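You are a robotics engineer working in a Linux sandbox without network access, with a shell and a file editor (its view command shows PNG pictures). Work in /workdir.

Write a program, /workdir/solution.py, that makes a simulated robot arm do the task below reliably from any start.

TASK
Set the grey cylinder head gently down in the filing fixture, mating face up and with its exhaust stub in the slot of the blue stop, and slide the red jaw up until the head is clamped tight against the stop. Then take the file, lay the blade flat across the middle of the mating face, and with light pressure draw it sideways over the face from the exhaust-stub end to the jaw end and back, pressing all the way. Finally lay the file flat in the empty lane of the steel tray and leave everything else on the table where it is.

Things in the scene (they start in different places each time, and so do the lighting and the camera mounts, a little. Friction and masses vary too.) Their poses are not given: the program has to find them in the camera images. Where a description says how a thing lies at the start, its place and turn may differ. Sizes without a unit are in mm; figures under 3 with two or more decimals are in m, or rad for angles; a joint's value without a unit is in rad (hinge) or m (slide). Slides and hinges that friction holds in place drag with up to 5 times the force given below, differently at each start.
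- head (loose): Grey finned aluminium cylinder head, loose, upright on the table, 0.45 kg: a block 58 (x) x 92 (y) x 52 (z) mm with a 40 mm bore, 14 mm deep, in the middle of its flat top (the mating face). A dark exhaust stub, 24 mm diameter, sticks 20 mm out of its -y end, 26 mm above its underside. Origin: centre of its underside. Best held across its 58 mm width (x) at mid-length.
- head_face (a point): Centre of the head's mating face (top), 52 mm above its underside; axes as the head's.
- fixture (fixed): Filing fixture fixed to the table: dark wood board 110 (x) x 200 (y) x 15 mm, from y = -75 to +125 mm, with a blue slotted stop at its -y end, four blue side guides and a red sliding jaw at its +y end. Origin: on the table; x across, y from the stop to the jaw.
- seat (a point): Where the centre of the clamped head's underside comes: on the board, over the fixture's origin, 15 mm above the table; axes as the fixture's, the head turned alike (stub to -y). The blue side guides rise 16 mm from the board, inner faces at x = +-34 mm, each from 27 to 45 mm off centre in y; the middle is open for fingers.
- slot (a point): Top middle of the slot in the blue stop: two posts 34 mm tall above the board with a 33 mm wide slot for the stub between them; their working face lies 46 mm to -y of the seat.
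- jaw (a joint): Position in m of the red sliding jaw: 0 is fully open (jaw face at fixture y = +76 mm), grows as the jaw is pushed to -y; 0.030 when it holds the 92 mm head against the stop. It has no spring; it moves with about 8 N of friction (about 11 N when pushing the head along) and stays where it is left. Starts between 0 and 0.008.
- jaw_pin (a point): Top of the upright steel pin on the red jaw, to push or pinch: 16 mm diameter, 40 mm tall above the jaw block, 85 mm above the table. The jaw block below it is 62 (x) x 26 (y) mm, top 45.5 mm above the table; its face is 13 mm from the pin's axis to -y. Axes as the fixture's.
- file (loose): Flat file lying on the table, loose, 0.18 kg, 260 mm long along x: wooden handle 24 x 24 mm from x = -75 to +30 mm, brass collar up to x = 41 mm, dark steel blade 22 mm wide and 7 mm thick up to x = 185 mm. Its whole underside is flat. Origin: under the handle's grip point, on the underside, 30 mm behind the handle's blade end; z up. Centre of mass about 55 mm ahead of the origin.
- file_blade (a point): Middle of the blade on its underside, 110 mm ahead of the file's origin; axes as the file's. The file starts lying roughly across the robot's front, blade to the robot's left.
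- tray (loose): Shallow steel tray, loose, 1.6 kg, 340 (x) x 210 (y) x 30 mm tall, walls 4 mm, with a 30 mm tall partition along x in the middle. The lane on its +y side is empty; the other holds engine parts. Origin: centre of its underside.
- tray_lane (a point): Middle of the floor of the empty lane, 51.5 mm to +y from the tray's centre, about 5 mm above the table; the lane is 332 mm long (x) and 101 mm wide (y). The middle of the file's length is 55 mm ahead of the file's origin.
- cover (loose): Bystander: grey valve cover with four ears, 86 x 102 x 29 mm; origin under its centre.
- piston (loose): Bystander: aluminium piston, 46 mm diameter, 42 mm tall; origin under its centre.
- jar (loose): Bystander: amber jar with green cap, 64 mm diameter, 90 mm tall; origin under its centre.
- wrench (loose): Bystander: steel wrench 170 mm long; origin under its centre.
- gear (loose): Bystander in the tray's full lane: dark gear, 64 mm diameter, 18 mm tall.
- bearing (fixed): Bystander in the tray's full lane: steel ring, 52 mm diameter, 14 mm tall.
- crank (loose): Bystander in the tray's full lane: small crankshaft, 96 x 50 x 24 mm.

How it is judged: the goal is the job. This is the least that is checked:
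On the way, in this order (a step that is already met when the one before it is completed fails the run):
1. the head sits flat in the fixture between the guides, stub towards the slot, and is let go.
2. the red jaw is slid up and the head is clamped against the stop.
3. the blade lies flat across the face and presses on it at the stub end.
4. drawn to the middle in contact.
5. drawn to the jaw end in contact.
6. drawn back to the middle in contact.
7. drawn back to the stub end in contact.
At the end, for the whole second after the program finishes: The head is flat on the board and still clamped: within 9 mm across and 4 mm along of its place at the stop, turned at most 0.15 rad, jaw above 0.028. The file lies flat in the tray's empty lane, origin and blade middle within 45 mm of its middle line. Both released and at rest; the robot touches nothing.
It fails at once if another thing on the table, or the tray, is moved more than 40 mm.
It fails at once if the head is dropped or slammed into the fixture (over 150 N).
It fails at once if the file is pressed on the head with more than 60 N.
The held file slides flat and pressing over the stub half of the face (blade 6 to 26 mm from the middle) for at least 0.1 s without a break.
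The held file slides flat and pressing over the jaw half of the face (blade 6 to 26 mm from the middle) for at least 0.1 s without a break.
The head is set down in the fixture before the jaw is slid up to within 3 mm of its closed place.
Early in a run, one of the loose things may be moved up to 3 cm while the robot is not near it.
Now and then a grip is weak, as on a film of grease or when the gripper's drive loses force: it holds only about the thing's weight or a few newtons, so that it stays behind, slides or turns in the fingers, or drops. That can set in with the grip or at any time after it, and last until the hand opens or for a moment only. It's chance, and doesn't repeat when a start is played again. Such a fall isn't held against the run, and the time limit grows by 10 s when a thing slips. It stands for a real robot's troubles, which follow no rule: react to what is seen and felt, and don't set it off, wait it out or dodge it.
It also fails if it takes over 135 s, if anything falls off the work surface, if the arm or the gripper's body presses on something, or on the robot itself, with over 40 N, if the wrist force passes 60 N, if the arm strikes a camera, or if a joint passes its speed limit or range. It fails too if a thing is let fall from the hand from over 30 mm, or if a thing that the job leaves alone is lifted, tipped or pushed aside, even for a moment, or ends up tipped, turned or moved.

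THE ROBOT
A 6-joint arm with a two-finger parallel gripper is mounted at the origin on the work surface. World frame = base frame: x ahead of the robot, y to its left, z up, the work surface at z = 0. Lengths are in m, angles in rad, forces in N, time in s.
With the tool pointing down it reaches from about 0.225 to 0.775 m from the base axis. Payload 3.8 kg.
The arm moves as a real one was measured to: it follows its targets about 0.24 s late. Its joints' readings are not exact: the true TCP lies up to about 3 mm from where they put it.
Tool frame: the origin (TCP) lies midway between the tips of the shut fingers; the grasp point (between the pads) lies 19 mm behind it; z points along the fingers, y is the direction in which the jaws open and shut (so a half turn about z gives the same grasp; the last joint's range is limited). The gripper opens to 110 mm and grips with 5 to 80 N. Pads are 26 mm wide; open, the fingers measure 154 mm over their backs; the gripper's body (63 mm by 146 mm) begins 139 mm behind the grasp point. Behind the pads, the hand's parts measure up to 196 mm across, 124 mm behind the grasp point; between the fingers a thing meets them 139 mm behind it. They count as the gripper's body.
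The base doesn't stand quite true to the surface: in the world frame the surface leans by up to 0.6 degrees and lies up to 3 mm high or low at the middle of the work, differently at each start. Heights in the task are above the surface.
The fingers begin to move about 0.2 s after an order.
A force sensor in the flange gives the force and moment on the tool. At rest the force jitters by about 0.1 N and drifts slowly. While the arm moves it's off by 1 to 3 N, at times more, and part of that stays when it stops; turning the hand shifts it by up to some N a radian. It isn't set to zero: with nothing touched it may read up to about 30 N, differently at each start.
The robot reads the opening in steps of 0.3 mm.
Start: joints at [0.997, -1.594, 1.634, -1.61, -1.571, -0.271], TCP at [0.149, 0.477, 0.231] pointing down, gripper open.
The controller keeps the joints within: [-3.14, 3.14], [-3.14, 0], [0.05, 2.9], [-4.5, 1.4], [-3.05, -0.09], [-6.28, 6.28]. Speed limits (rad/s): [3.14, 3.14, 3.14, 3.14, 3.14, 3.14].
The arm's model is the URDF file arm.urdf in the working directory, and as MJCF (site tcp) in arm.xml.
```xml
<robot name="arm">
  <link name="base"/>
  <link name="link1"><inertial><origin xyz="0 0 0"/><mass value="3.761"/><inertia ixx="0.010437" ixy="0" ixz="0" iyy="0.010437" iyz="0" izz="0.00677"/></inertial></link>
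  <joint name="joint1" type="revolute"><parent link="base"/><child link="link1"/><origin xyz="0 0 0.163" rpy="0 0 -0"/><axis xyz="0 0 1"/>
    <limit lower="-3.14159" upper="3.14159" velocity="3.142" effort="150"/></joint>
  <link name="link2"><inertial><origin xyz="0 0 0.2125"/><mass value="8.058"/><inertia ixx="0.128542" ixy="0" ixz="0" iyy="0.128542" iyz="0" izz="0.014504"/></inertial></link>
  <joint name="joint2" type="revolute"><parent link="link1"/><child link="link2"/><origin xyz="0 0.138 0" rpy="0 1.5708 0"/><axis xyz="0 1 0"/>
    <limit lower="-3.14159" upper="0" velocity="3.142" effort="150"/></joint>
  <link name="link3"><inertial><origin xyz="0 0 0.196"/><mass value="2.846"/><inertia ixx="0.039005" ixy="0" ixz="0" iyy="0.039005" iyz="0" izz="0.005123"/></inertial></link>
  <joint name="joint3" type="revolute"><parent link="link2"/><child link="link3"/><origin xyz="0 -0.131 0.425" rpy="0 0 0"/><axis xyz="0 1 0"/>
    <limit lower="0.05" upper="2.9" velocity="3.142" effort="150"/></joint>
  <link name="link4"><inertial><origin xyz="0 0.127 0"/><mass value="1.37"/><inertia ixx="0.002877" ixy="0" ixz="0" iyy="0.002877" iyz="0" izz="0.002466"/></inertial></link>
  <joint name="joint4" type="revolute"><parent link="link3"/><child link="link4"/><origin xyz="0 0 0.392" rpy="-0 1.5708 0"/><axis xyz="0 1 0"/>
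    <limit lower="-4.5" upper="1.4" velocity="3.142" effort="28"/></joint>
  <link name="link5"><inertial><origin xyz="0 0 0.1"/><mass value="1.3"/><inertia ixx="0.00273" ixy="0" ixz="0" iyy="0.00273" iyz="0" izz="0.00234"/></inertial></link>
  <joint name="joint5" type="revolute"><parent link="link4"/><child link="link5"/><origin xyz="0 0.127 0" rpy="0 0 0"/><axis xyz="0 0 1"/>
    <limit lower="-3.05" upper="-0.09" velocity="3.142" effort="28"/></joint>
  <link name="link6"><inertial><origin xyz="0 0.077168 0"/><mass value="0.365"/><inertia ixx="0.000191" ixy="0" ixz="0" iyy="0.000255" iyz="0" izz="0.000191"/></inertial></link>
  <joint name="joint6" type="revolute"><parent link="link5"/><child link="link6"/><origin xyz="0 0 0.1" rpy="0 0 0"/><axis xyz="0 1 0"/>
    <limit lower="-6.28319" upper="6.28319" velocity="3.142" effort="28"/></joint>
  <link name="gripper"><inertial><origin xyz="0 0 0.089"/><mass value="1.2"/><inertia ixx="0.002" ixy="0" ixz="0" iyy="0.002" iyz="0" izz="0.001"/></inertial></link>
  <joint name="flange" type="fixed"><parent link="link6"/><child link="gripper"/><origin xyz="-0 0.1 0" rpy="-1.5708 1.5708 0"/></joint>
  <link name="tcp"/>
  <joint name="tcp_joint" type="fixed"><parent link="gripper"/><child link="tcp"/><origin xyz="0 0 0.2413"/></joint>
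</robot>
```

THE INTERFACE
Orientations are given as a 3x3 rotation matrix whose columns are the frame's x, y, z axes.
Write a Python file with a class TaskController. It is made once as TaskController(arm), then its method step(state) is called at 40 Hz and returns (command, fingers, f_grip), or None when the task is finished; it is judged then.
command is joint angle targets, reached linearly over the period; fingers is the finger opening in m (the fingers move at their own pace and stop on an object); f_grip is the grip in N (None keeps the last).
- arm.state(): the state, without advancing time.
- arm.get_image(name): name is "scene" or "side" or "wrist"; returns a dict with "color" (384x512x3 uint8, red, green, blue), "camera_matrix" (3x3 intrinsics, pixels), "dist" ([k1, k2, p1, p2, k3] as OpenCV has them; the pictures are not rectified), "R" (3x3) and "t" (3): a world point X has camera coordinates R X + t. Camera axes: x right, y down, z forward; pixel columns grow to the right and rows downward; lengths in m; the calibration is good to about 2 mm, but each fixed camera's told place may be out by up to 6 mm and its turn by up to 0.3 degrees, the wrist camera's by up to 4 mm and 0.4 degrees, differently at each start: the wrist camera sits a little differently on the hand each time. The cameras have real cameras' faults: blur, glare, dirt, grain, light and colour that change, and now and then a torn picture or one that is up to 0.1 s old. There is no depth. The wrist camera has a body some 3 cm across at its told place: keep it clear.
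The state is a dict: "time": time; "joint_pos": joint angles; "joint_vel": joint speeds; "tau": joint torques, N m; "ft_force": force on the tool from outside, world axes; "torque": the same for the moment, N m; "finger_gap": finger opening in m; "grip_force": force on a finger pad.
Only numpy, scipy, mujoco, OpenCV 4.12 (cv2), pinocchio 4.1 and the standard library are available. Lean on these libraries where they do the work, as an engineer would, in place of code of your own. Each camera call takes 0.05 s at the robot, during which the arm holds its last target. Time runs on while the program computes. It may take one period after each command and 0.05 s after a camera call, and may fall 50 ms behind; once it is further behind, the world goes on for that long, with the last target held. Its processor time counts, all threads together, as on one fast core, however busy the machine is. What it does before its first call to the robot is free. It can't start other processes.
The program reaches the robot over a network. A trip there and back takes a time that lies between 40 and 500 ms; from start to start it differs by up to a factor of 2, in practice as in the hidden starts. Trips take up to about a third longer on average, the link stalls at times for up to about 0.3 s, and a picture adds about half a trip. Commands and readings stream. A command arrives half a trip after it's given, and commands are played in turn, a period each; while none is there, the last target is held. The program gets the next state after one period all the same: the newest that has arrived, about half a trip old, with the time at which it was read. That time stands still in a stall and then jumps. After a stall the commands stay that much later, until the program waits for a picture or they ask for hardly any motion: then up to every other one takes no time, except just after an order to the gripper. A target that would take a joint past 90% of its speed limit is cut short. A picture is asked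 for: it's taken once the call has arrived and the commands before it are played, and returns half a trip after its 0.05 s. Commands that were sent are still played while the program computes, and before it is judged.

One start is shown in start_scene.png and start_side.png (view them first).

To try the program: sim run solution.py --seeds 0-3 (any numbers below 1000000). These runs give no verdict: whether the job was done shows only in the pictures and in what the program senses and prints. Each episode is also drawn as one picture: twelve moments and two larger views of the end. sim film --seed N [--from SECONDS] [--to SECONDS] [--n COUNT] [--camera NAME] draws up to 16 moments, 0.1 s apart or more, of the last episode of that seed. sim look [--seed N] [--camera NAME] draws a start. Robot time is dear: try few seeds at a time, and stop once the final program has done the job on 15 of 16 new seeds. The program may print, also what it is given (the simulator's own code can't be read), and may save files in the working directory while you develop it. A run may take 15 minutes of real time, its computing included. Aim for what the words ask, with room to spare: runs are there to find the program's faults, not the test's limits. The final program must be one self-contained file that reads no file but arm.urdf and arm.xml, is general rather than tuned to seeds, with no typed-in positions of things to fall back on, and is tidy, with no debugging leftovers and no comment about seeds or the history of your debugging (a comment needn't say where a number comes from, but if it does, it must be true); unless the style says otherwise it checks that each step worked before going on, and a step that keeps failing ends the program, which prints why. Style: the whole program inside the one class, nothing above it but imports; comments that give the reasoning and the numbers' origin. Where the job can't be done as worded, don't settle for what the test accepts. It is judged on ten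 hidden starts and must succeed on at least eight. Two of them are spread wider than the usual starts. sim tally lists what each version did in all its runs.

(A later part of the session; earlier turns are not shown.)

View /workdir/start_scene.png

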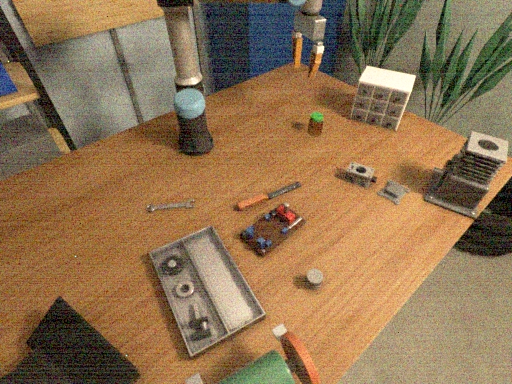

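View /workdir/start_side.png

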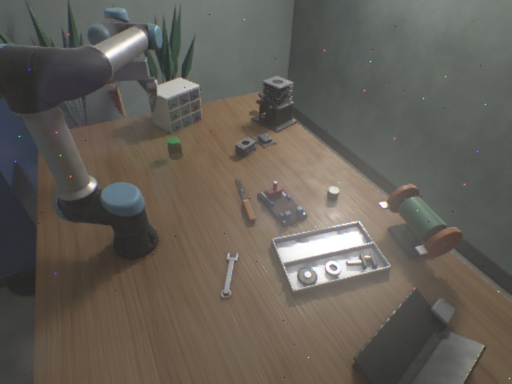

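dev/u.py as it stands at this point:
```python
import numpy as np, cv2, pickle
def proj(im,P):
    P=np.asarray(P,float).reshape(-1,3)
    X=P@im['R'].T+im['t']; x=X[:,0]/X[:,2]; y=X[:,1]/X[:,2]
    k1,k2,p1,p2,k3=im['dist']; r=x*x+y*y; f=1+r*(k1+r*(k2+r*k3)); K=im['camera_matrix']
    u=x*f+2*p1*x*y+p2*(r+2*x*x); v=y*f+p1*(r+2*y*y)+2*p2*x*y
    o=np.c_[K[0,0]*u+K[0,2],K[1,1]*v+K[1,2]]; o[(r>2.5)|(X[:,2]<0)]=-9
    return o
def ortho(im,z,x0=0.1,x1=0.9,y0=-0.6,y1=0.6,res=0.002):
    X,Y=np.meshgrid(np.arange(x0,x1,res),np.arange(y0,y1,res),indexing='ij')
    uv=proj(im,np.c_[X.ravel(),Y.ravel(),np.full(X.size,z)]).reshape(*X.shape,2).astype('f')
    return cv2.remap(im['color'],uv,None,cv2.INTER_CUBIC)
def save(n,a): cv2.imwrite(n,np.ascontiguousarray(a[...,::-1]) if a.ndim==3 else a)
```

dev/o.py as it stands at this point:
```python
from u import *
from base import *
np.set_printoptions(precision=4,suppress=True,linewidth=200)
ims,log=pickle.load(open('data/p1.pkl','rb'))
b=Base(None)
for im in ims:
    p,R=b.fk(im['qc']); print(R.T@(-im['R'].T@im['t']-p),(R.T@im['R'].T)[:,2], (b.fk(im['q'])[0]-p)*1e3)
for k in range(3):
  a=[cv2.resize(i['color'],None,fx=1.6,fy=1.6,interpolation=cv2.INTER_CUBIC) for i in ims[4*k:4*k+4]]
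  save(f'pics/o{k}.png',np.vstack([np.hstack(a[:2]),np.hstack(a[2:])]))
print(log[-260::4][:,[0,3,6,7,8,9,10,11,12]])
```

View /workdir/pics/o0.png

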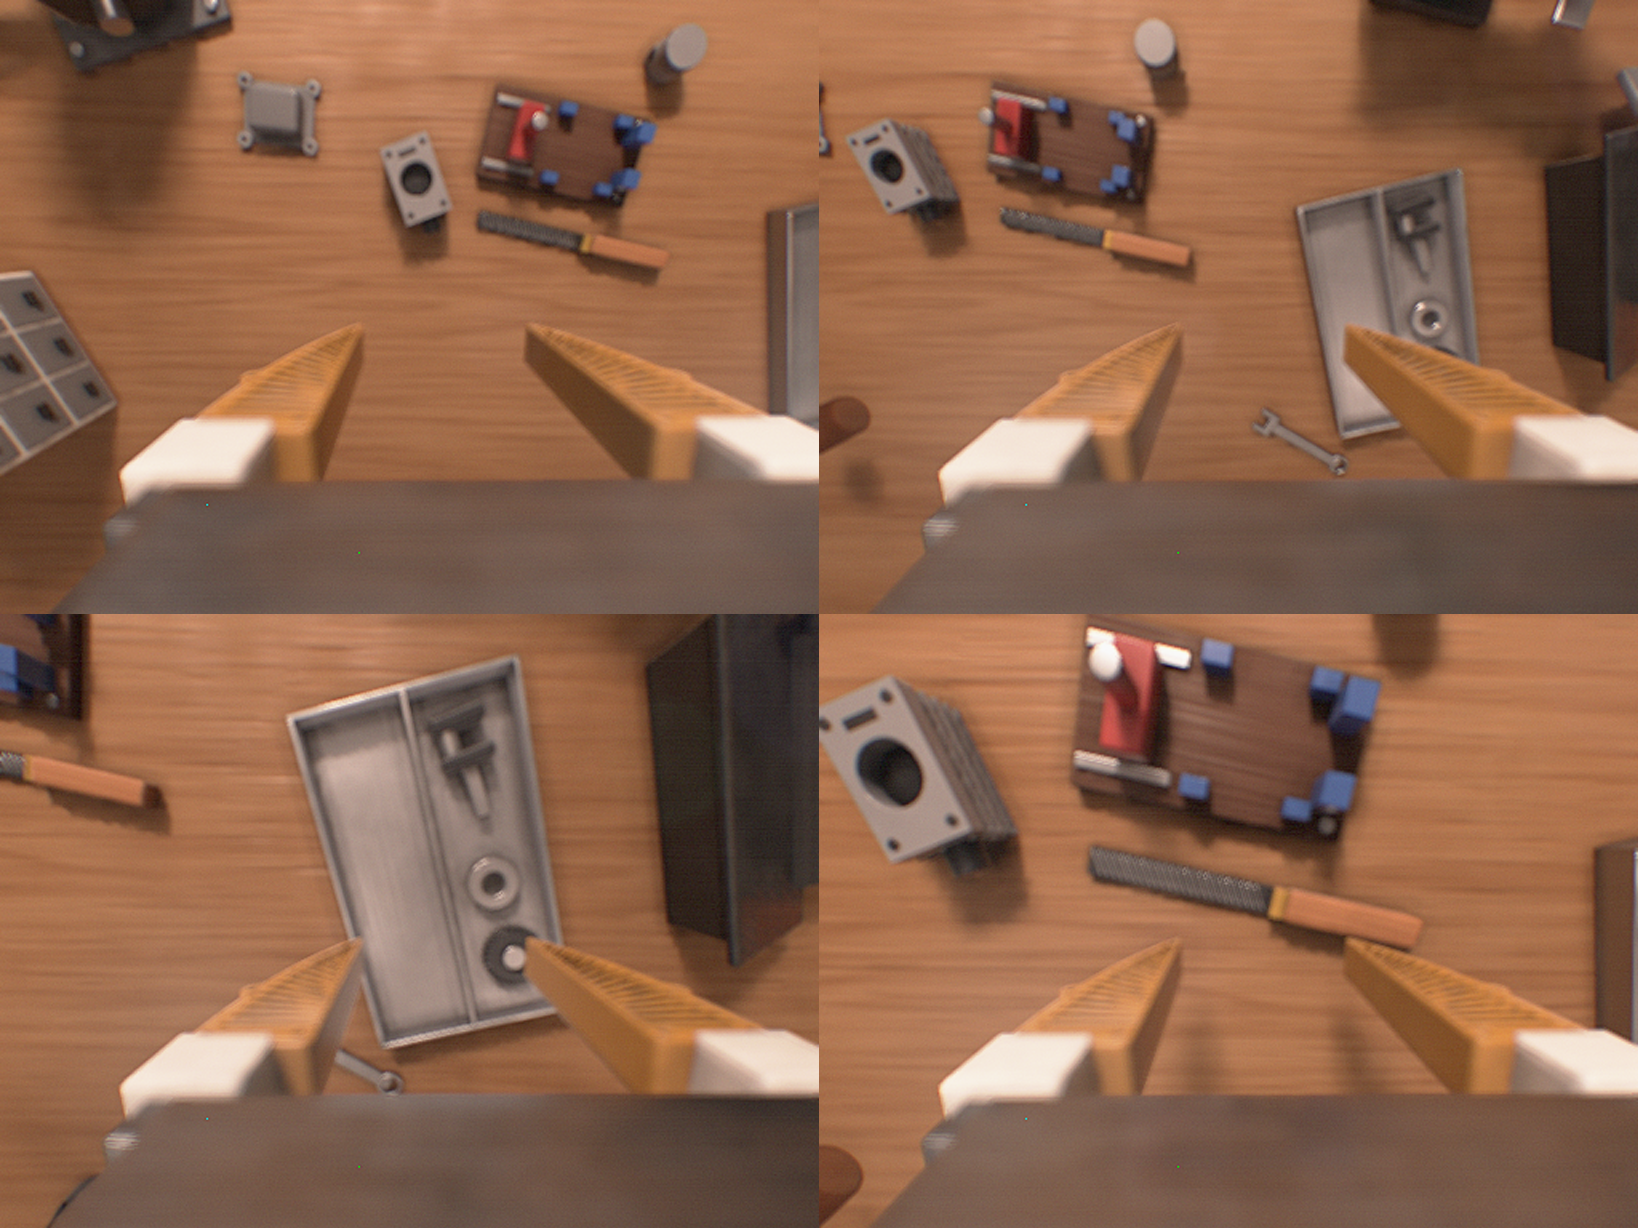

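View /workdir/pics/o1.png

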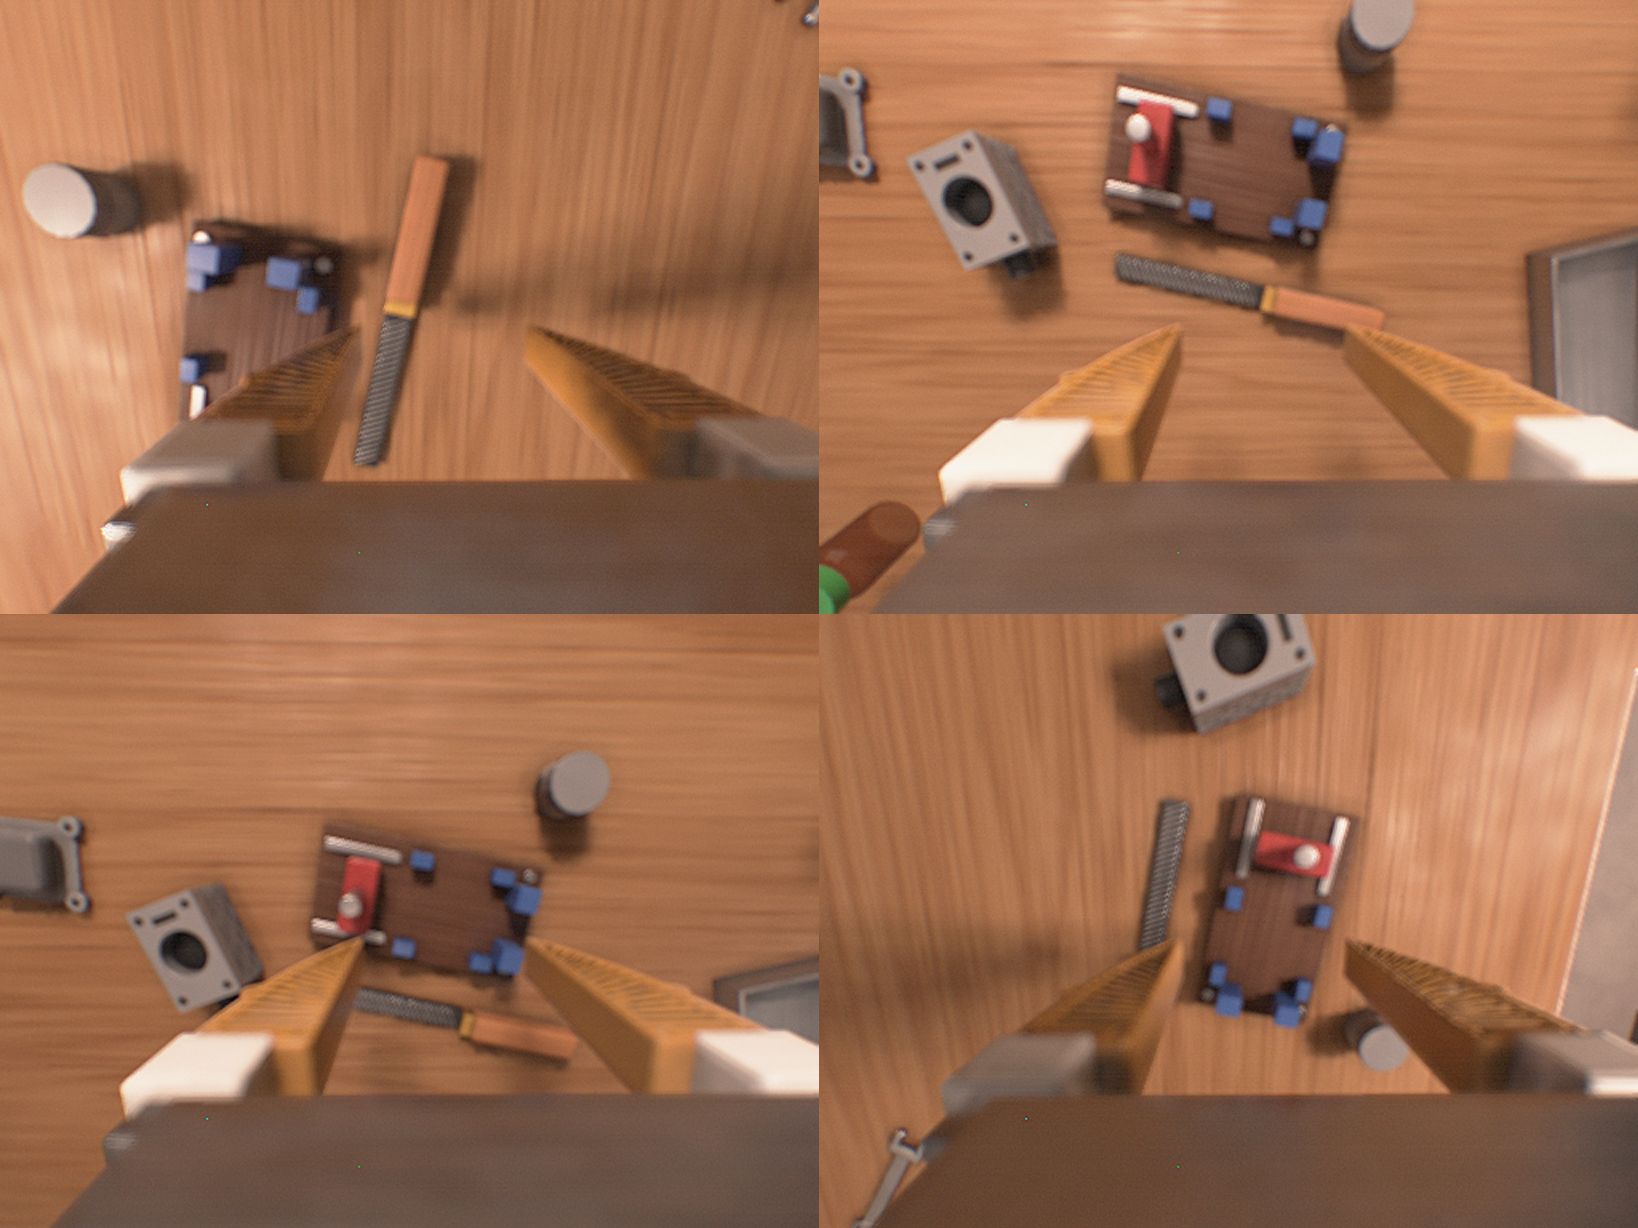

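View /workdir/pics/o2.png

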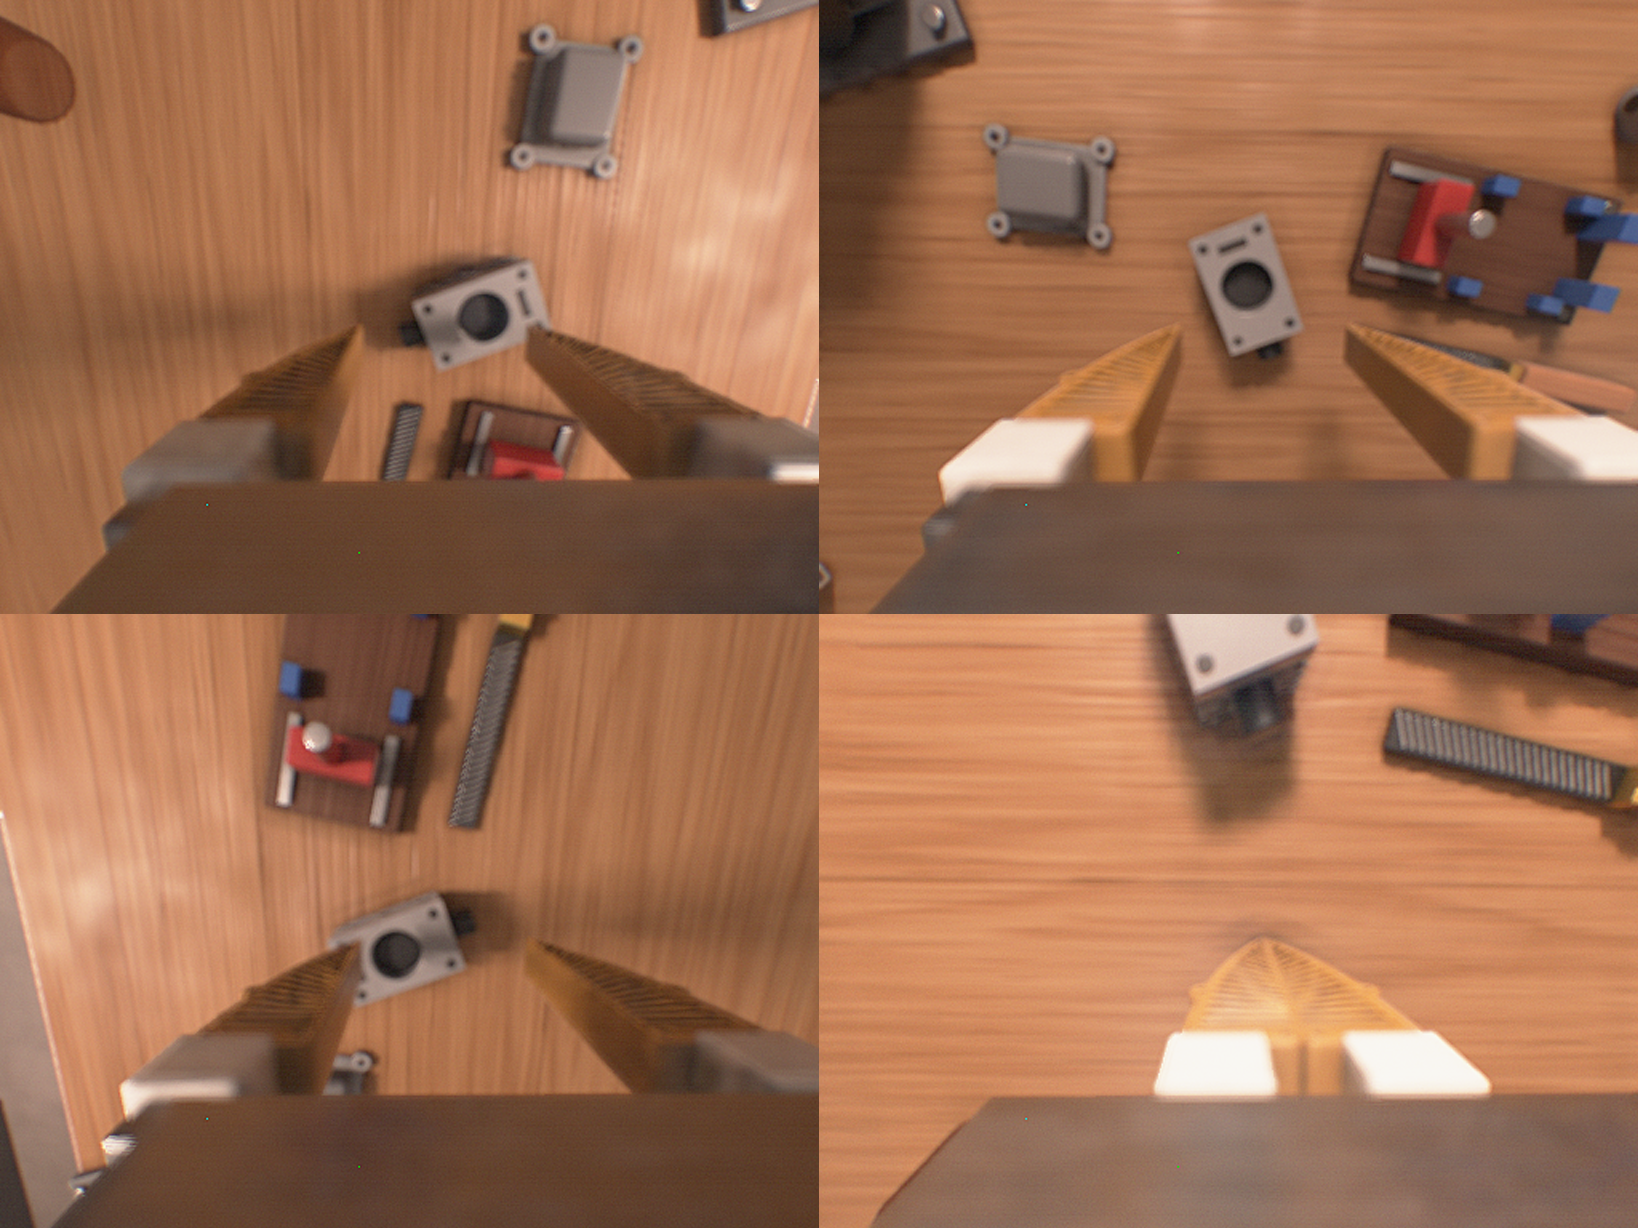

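```bash
cd /workdir; for s in $(seq 4 19); do sim look --seed $s >/dev/null; done; cat > dev/o.py <<'E'
from u import *
import glob
a=[cv2.imread(f'pics/look_{i}.png')[60:384,60:480] for i in range(6,22)]
cv2.imwrite('pics/o1.png',np.vstack([np.hstack(a[4*i:4*i+4]) for i in range(4)]))
ims,log=pickle.load(open('data/p1.pkl','rb'))
def oo(im,c,yaw,z,hx,hy,res=0.00025):
    Y,X=np.meshgrid(np.arange(hy[0],hy[1],res),np.arange(-hx,hx,res))
    C,S=np.cos(yaw),np.sin(yaw)
    uv=proj(im,np.c_[c[0]+C*X.ravel()-S*Y.ravel(),c[1]+S*X.ravel()+C*Y.ravel(),np.full(X.size,z)]).reshape(*X.shape,2).astype('f')
    o=cv2.remap(im['color'],uv,None,cv2.INTER_CUBIC)
    for x in np.arange(-.1,.1,.01):
        for y in np.arange(-.2,.2,.01):
            cv2.circle(o,(int(round((y-hy[0])/res)),int(round((x+hx)/res))),3 if abs(x)<1e-6 or abs(y)<1e-6 else 1,(0,255,0),-1)
    return o
f=lambda i,z: oo(ims[i],(.669,.008),-.2,z+.003,.07,(-.085,.135))
h=lambda i: oo(ims[i],(.618,.235),-1.2,.055,.05,(-.11,.11))
save('pics/o0.png',np.vstack([np.hstack([f(3,.031),f(5,.031)]),np.hstack([f(6,.049),f(7,.049)]),np.hstack([h(9),h(8)])]))
E
python dev/o.py
```

View /workdir/pics/o0.png

View /workdir/pics/o1.png

```text
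Traceback (most recent call last):
  File "/workdir/dev/o.py", line 17, in <module>
    save('pics/o0.png',np.vstack([np.hstack([f(3,.031),f(5,.031)]),np.hstack([f(6,.049),f(7,.049)]),np.hstack([h(9),h(8)])]))
                       ~~~~~~~~~^^^^^^^^^^^^^^^^^^^^^^^^^^^^^^^^^^^^^^^^^^^^^^^^^^^^^^^^^^^^^^^^^^^^^^^^^^^^^^^^^^^^^^^^^^^^
ValueError: all the input array dimensions except for the concatenation axis must match exactly, but along dimension 1, the array at index 0 has size 1762 and the array at index 2 has size 1760
```

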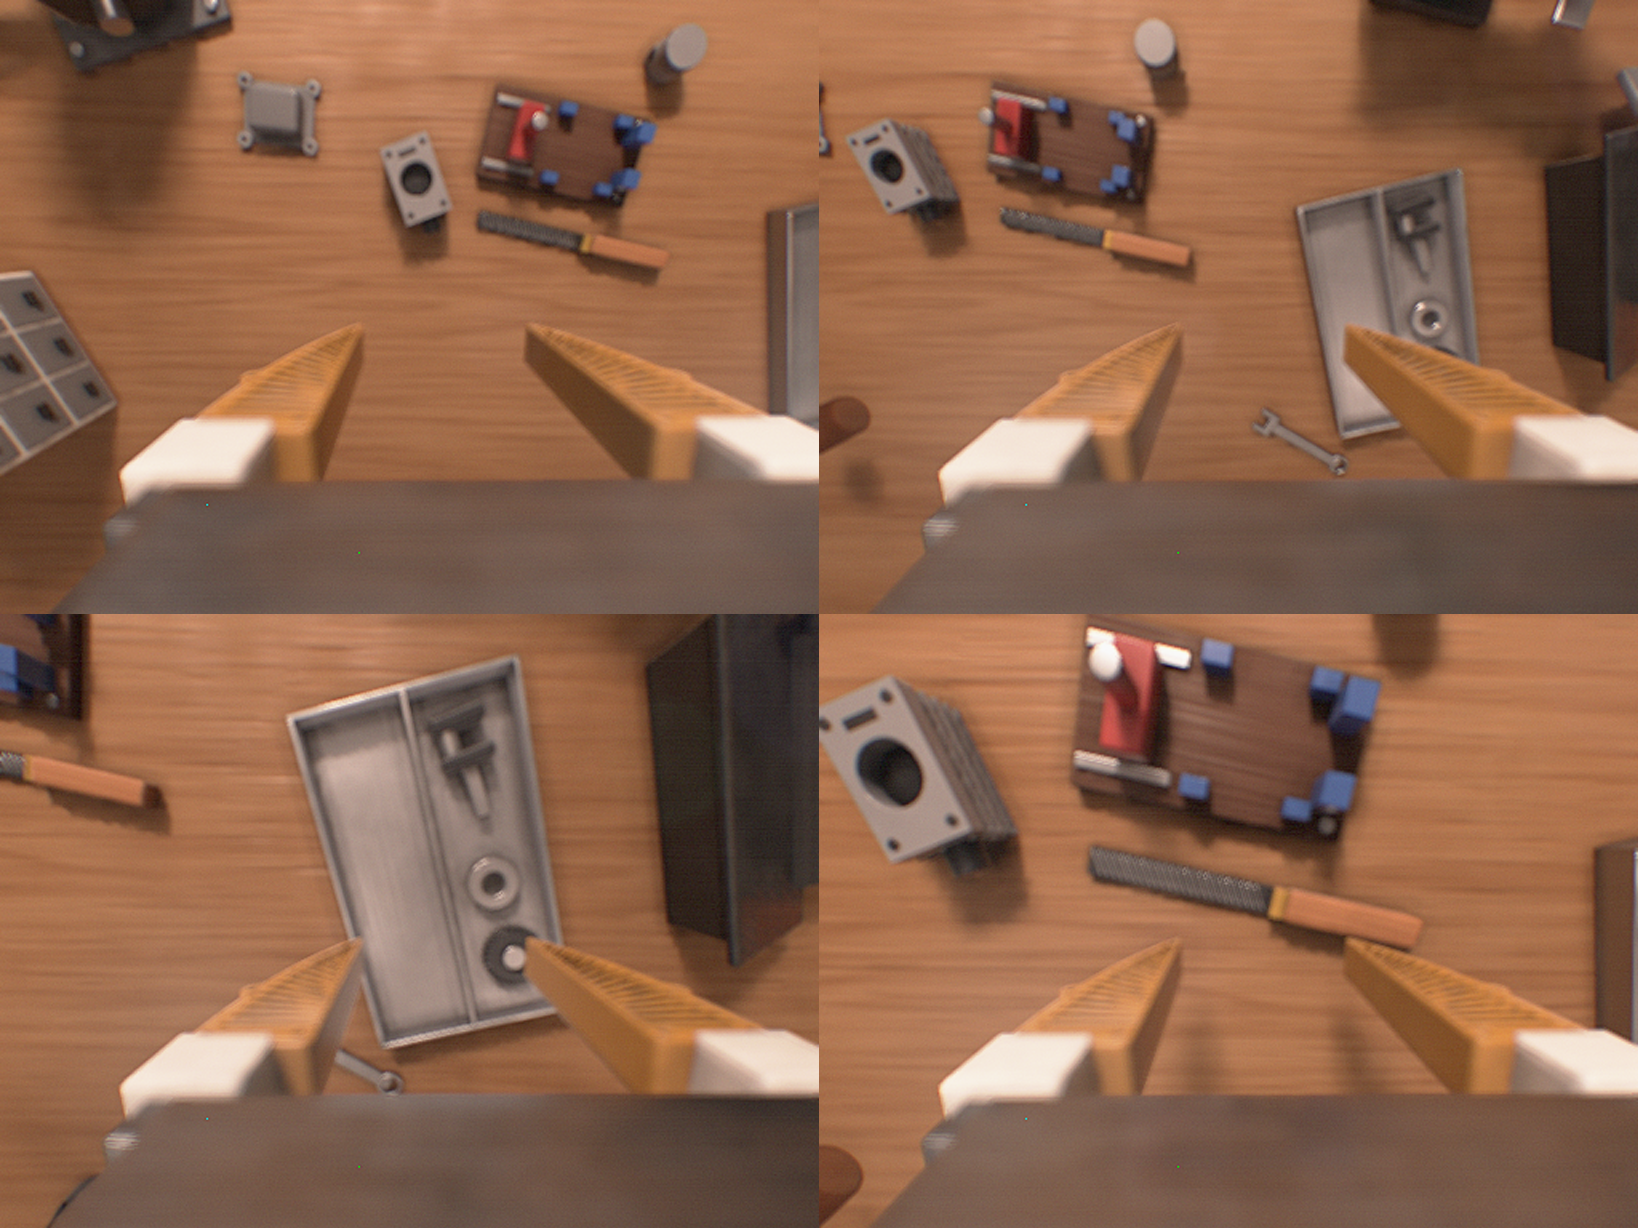

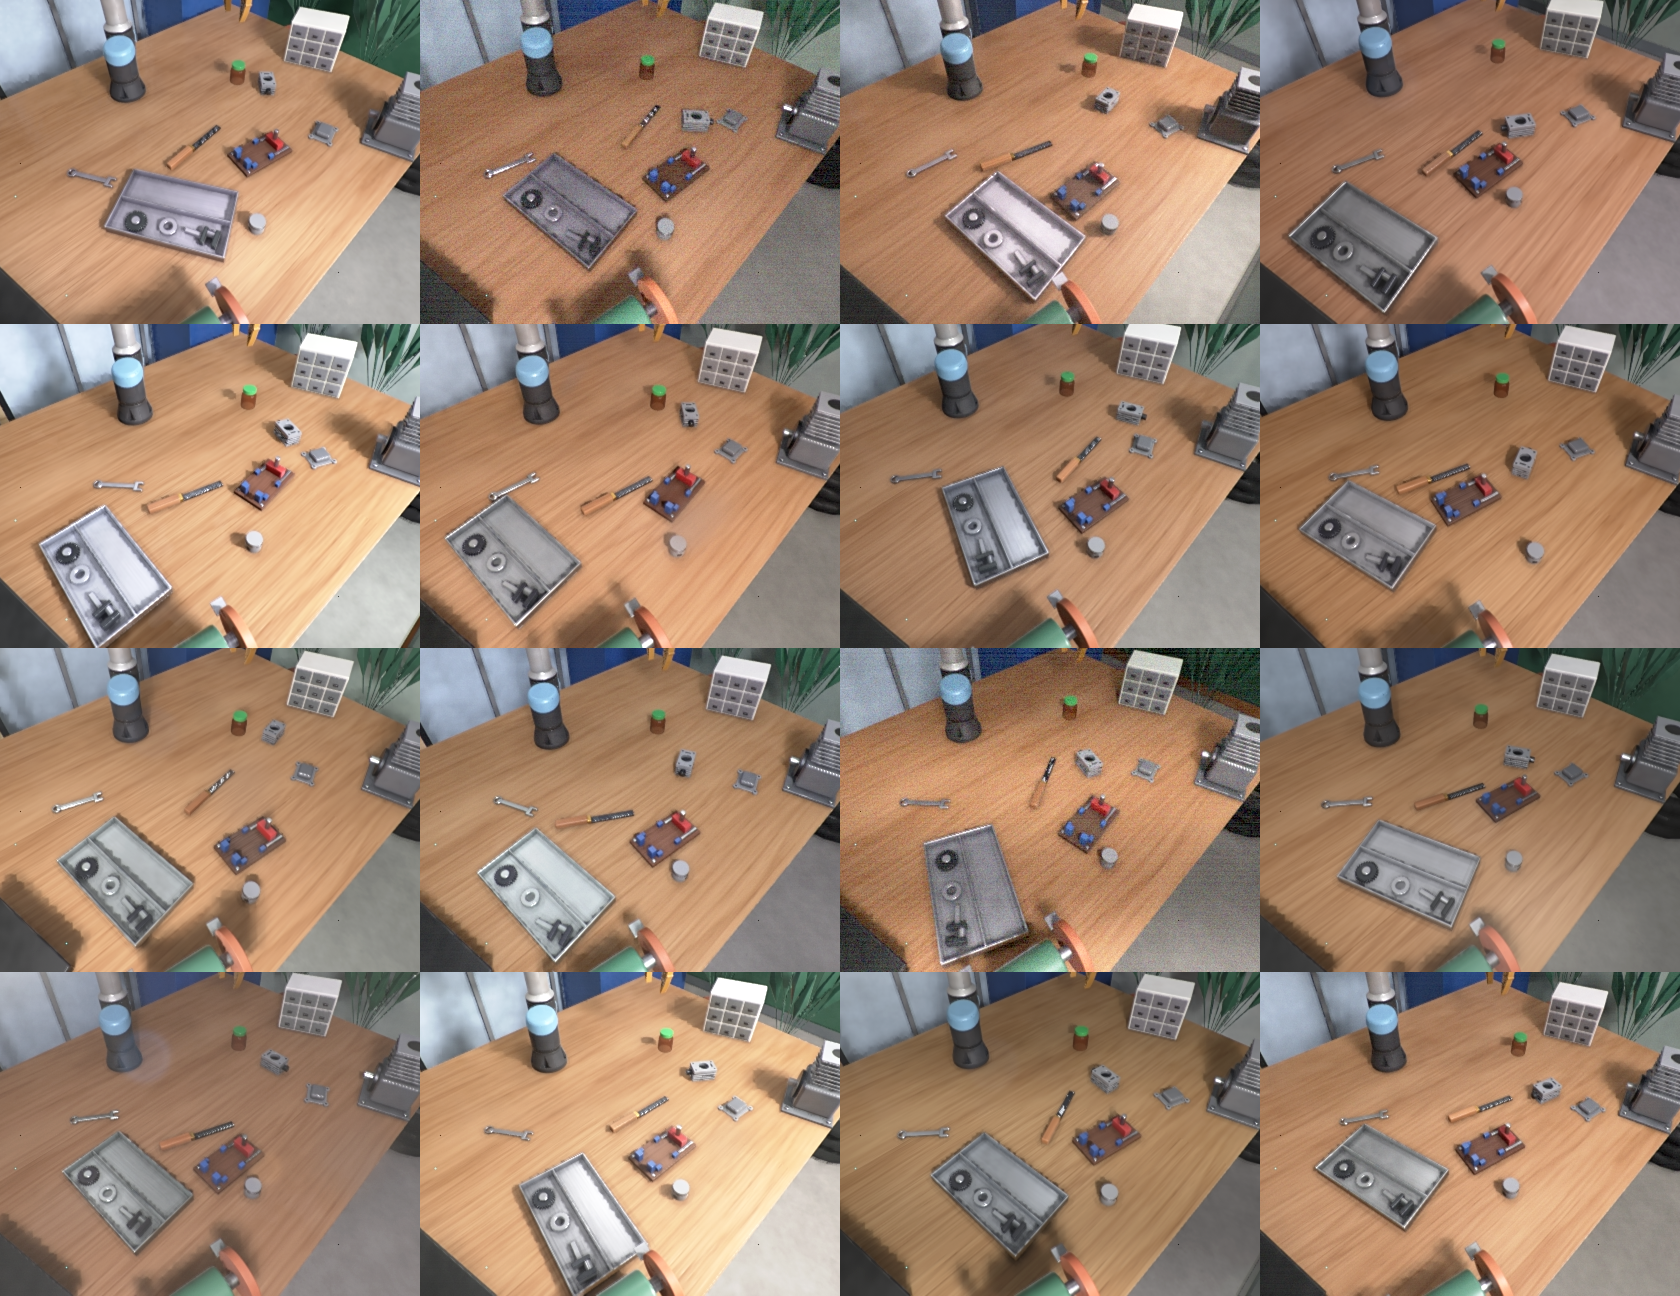

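```bash
cd /workdir; sed -i 's/    return o$/    return o[:,:880]/' dev/o.py; python dev/o.py
```

View /workdir/pics/o0.png

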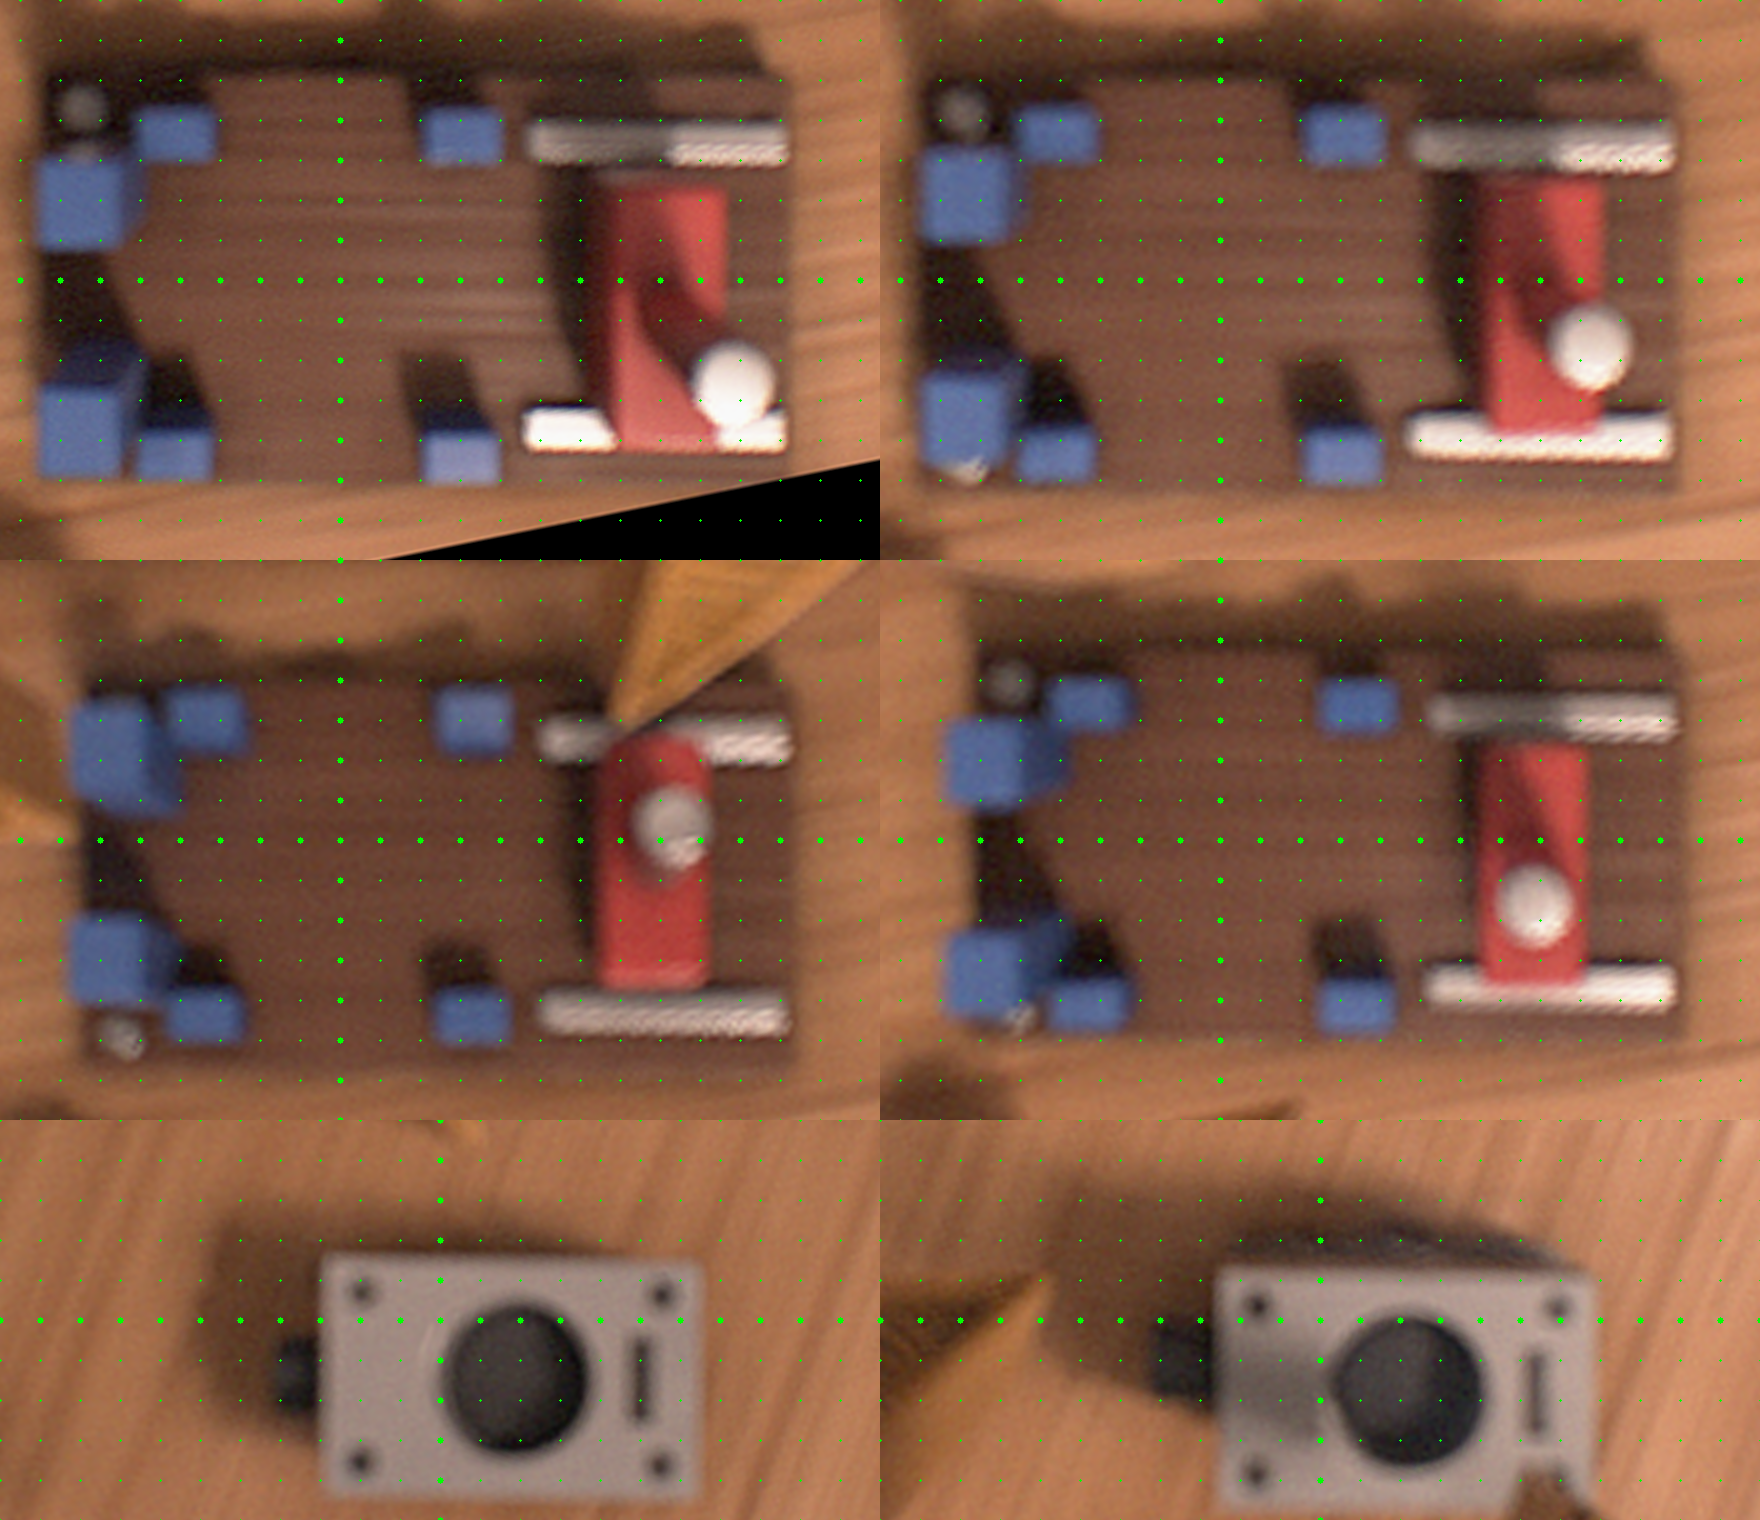

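```bash
cd /workdir; cat > dev/probe2.py <<'E'
import pickle,glob
class TaskController:
    def __init__(s,arm): s.arm=arm
    def step(s,st):
        import hashlib
        d={c:s.arm.get_image(c) for c in ['scene','side']}
        n=hashlib.md5(d['scene']['t'].tobytes()).hexdigest()[:5]
        print(n,s.arm.state()['time'])
        pickle.dump(d,open(f'data/fx_{n}.pkl','wb'))
E
sim run dev/probe2.py --seeds 4-19 | grep -A1 printed | grep -v -e printed -e '--'
cat > dev/o.py <<'E'
from u import *
ims,log=pickle.load(open('data/p1.pkl','rb'))
a=ims[4]['color']; b=ims[2]['color']
save('pics/o0.png',np.vstack([cv2.resize(a[80:310,170:330].transpose(1,0,2),(1380,960),interpolation=cv2.INTER_CUBIC)[200:760], cv2.resize(ims[3]['color'][130:230,150:380],(1380,600),interpolation=cv2.INTER_CUBIC)]))
im=ims[5]['color']
for n,(x,y) in dict(wood=(200,30),face=(78,105),bore=(93,125),board=(255,115),blue=(250,68),red=(212,80),blade=(230,175),handle=(320,192),collar=(281,186),stub=(125,167),side=(128,125)).items(): print(n,im[y-1:y+2,x-1:x+2].reshape(-1,3).mean(0).round())
print(np.median(im[:200].reshape(-1,3),0),b[150,240],np.median(b[:200].reshape(-1,3),0))
E
python dev/o.py
```

View /workdir/pics/o0.png

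```text
    ee619 0.7917
    ca8a8 1.275
    fbf91 0.7417
    9fec7 1.0667
    c9370 0.8167
    809e9 0.775
    aa10c 1.2417
    0cee1 0.9083
    944c8 0.925
    c532a 0.875
    0a059 0.8583
    aa527 0.9333
    910c9 0.8333
    7fd6c 1.2083
    430d7 1.125
    30063 0.8583
wood [217. 151. 113.]
face [143. 114.  96.]
bore [50. 43. 38.]
board [116.  75.  59.]
blue [114. 125. 167.]
red [195.  83.  75.]
blade [109.  93.  86.]
handle [212. 132.  93.]
collar [209. 145.  76.]
stub [52. 41. 42.]
side [112.  90.  81.]
[184. 122.  85.] [167 143 137] [150. 105.  75.]
```

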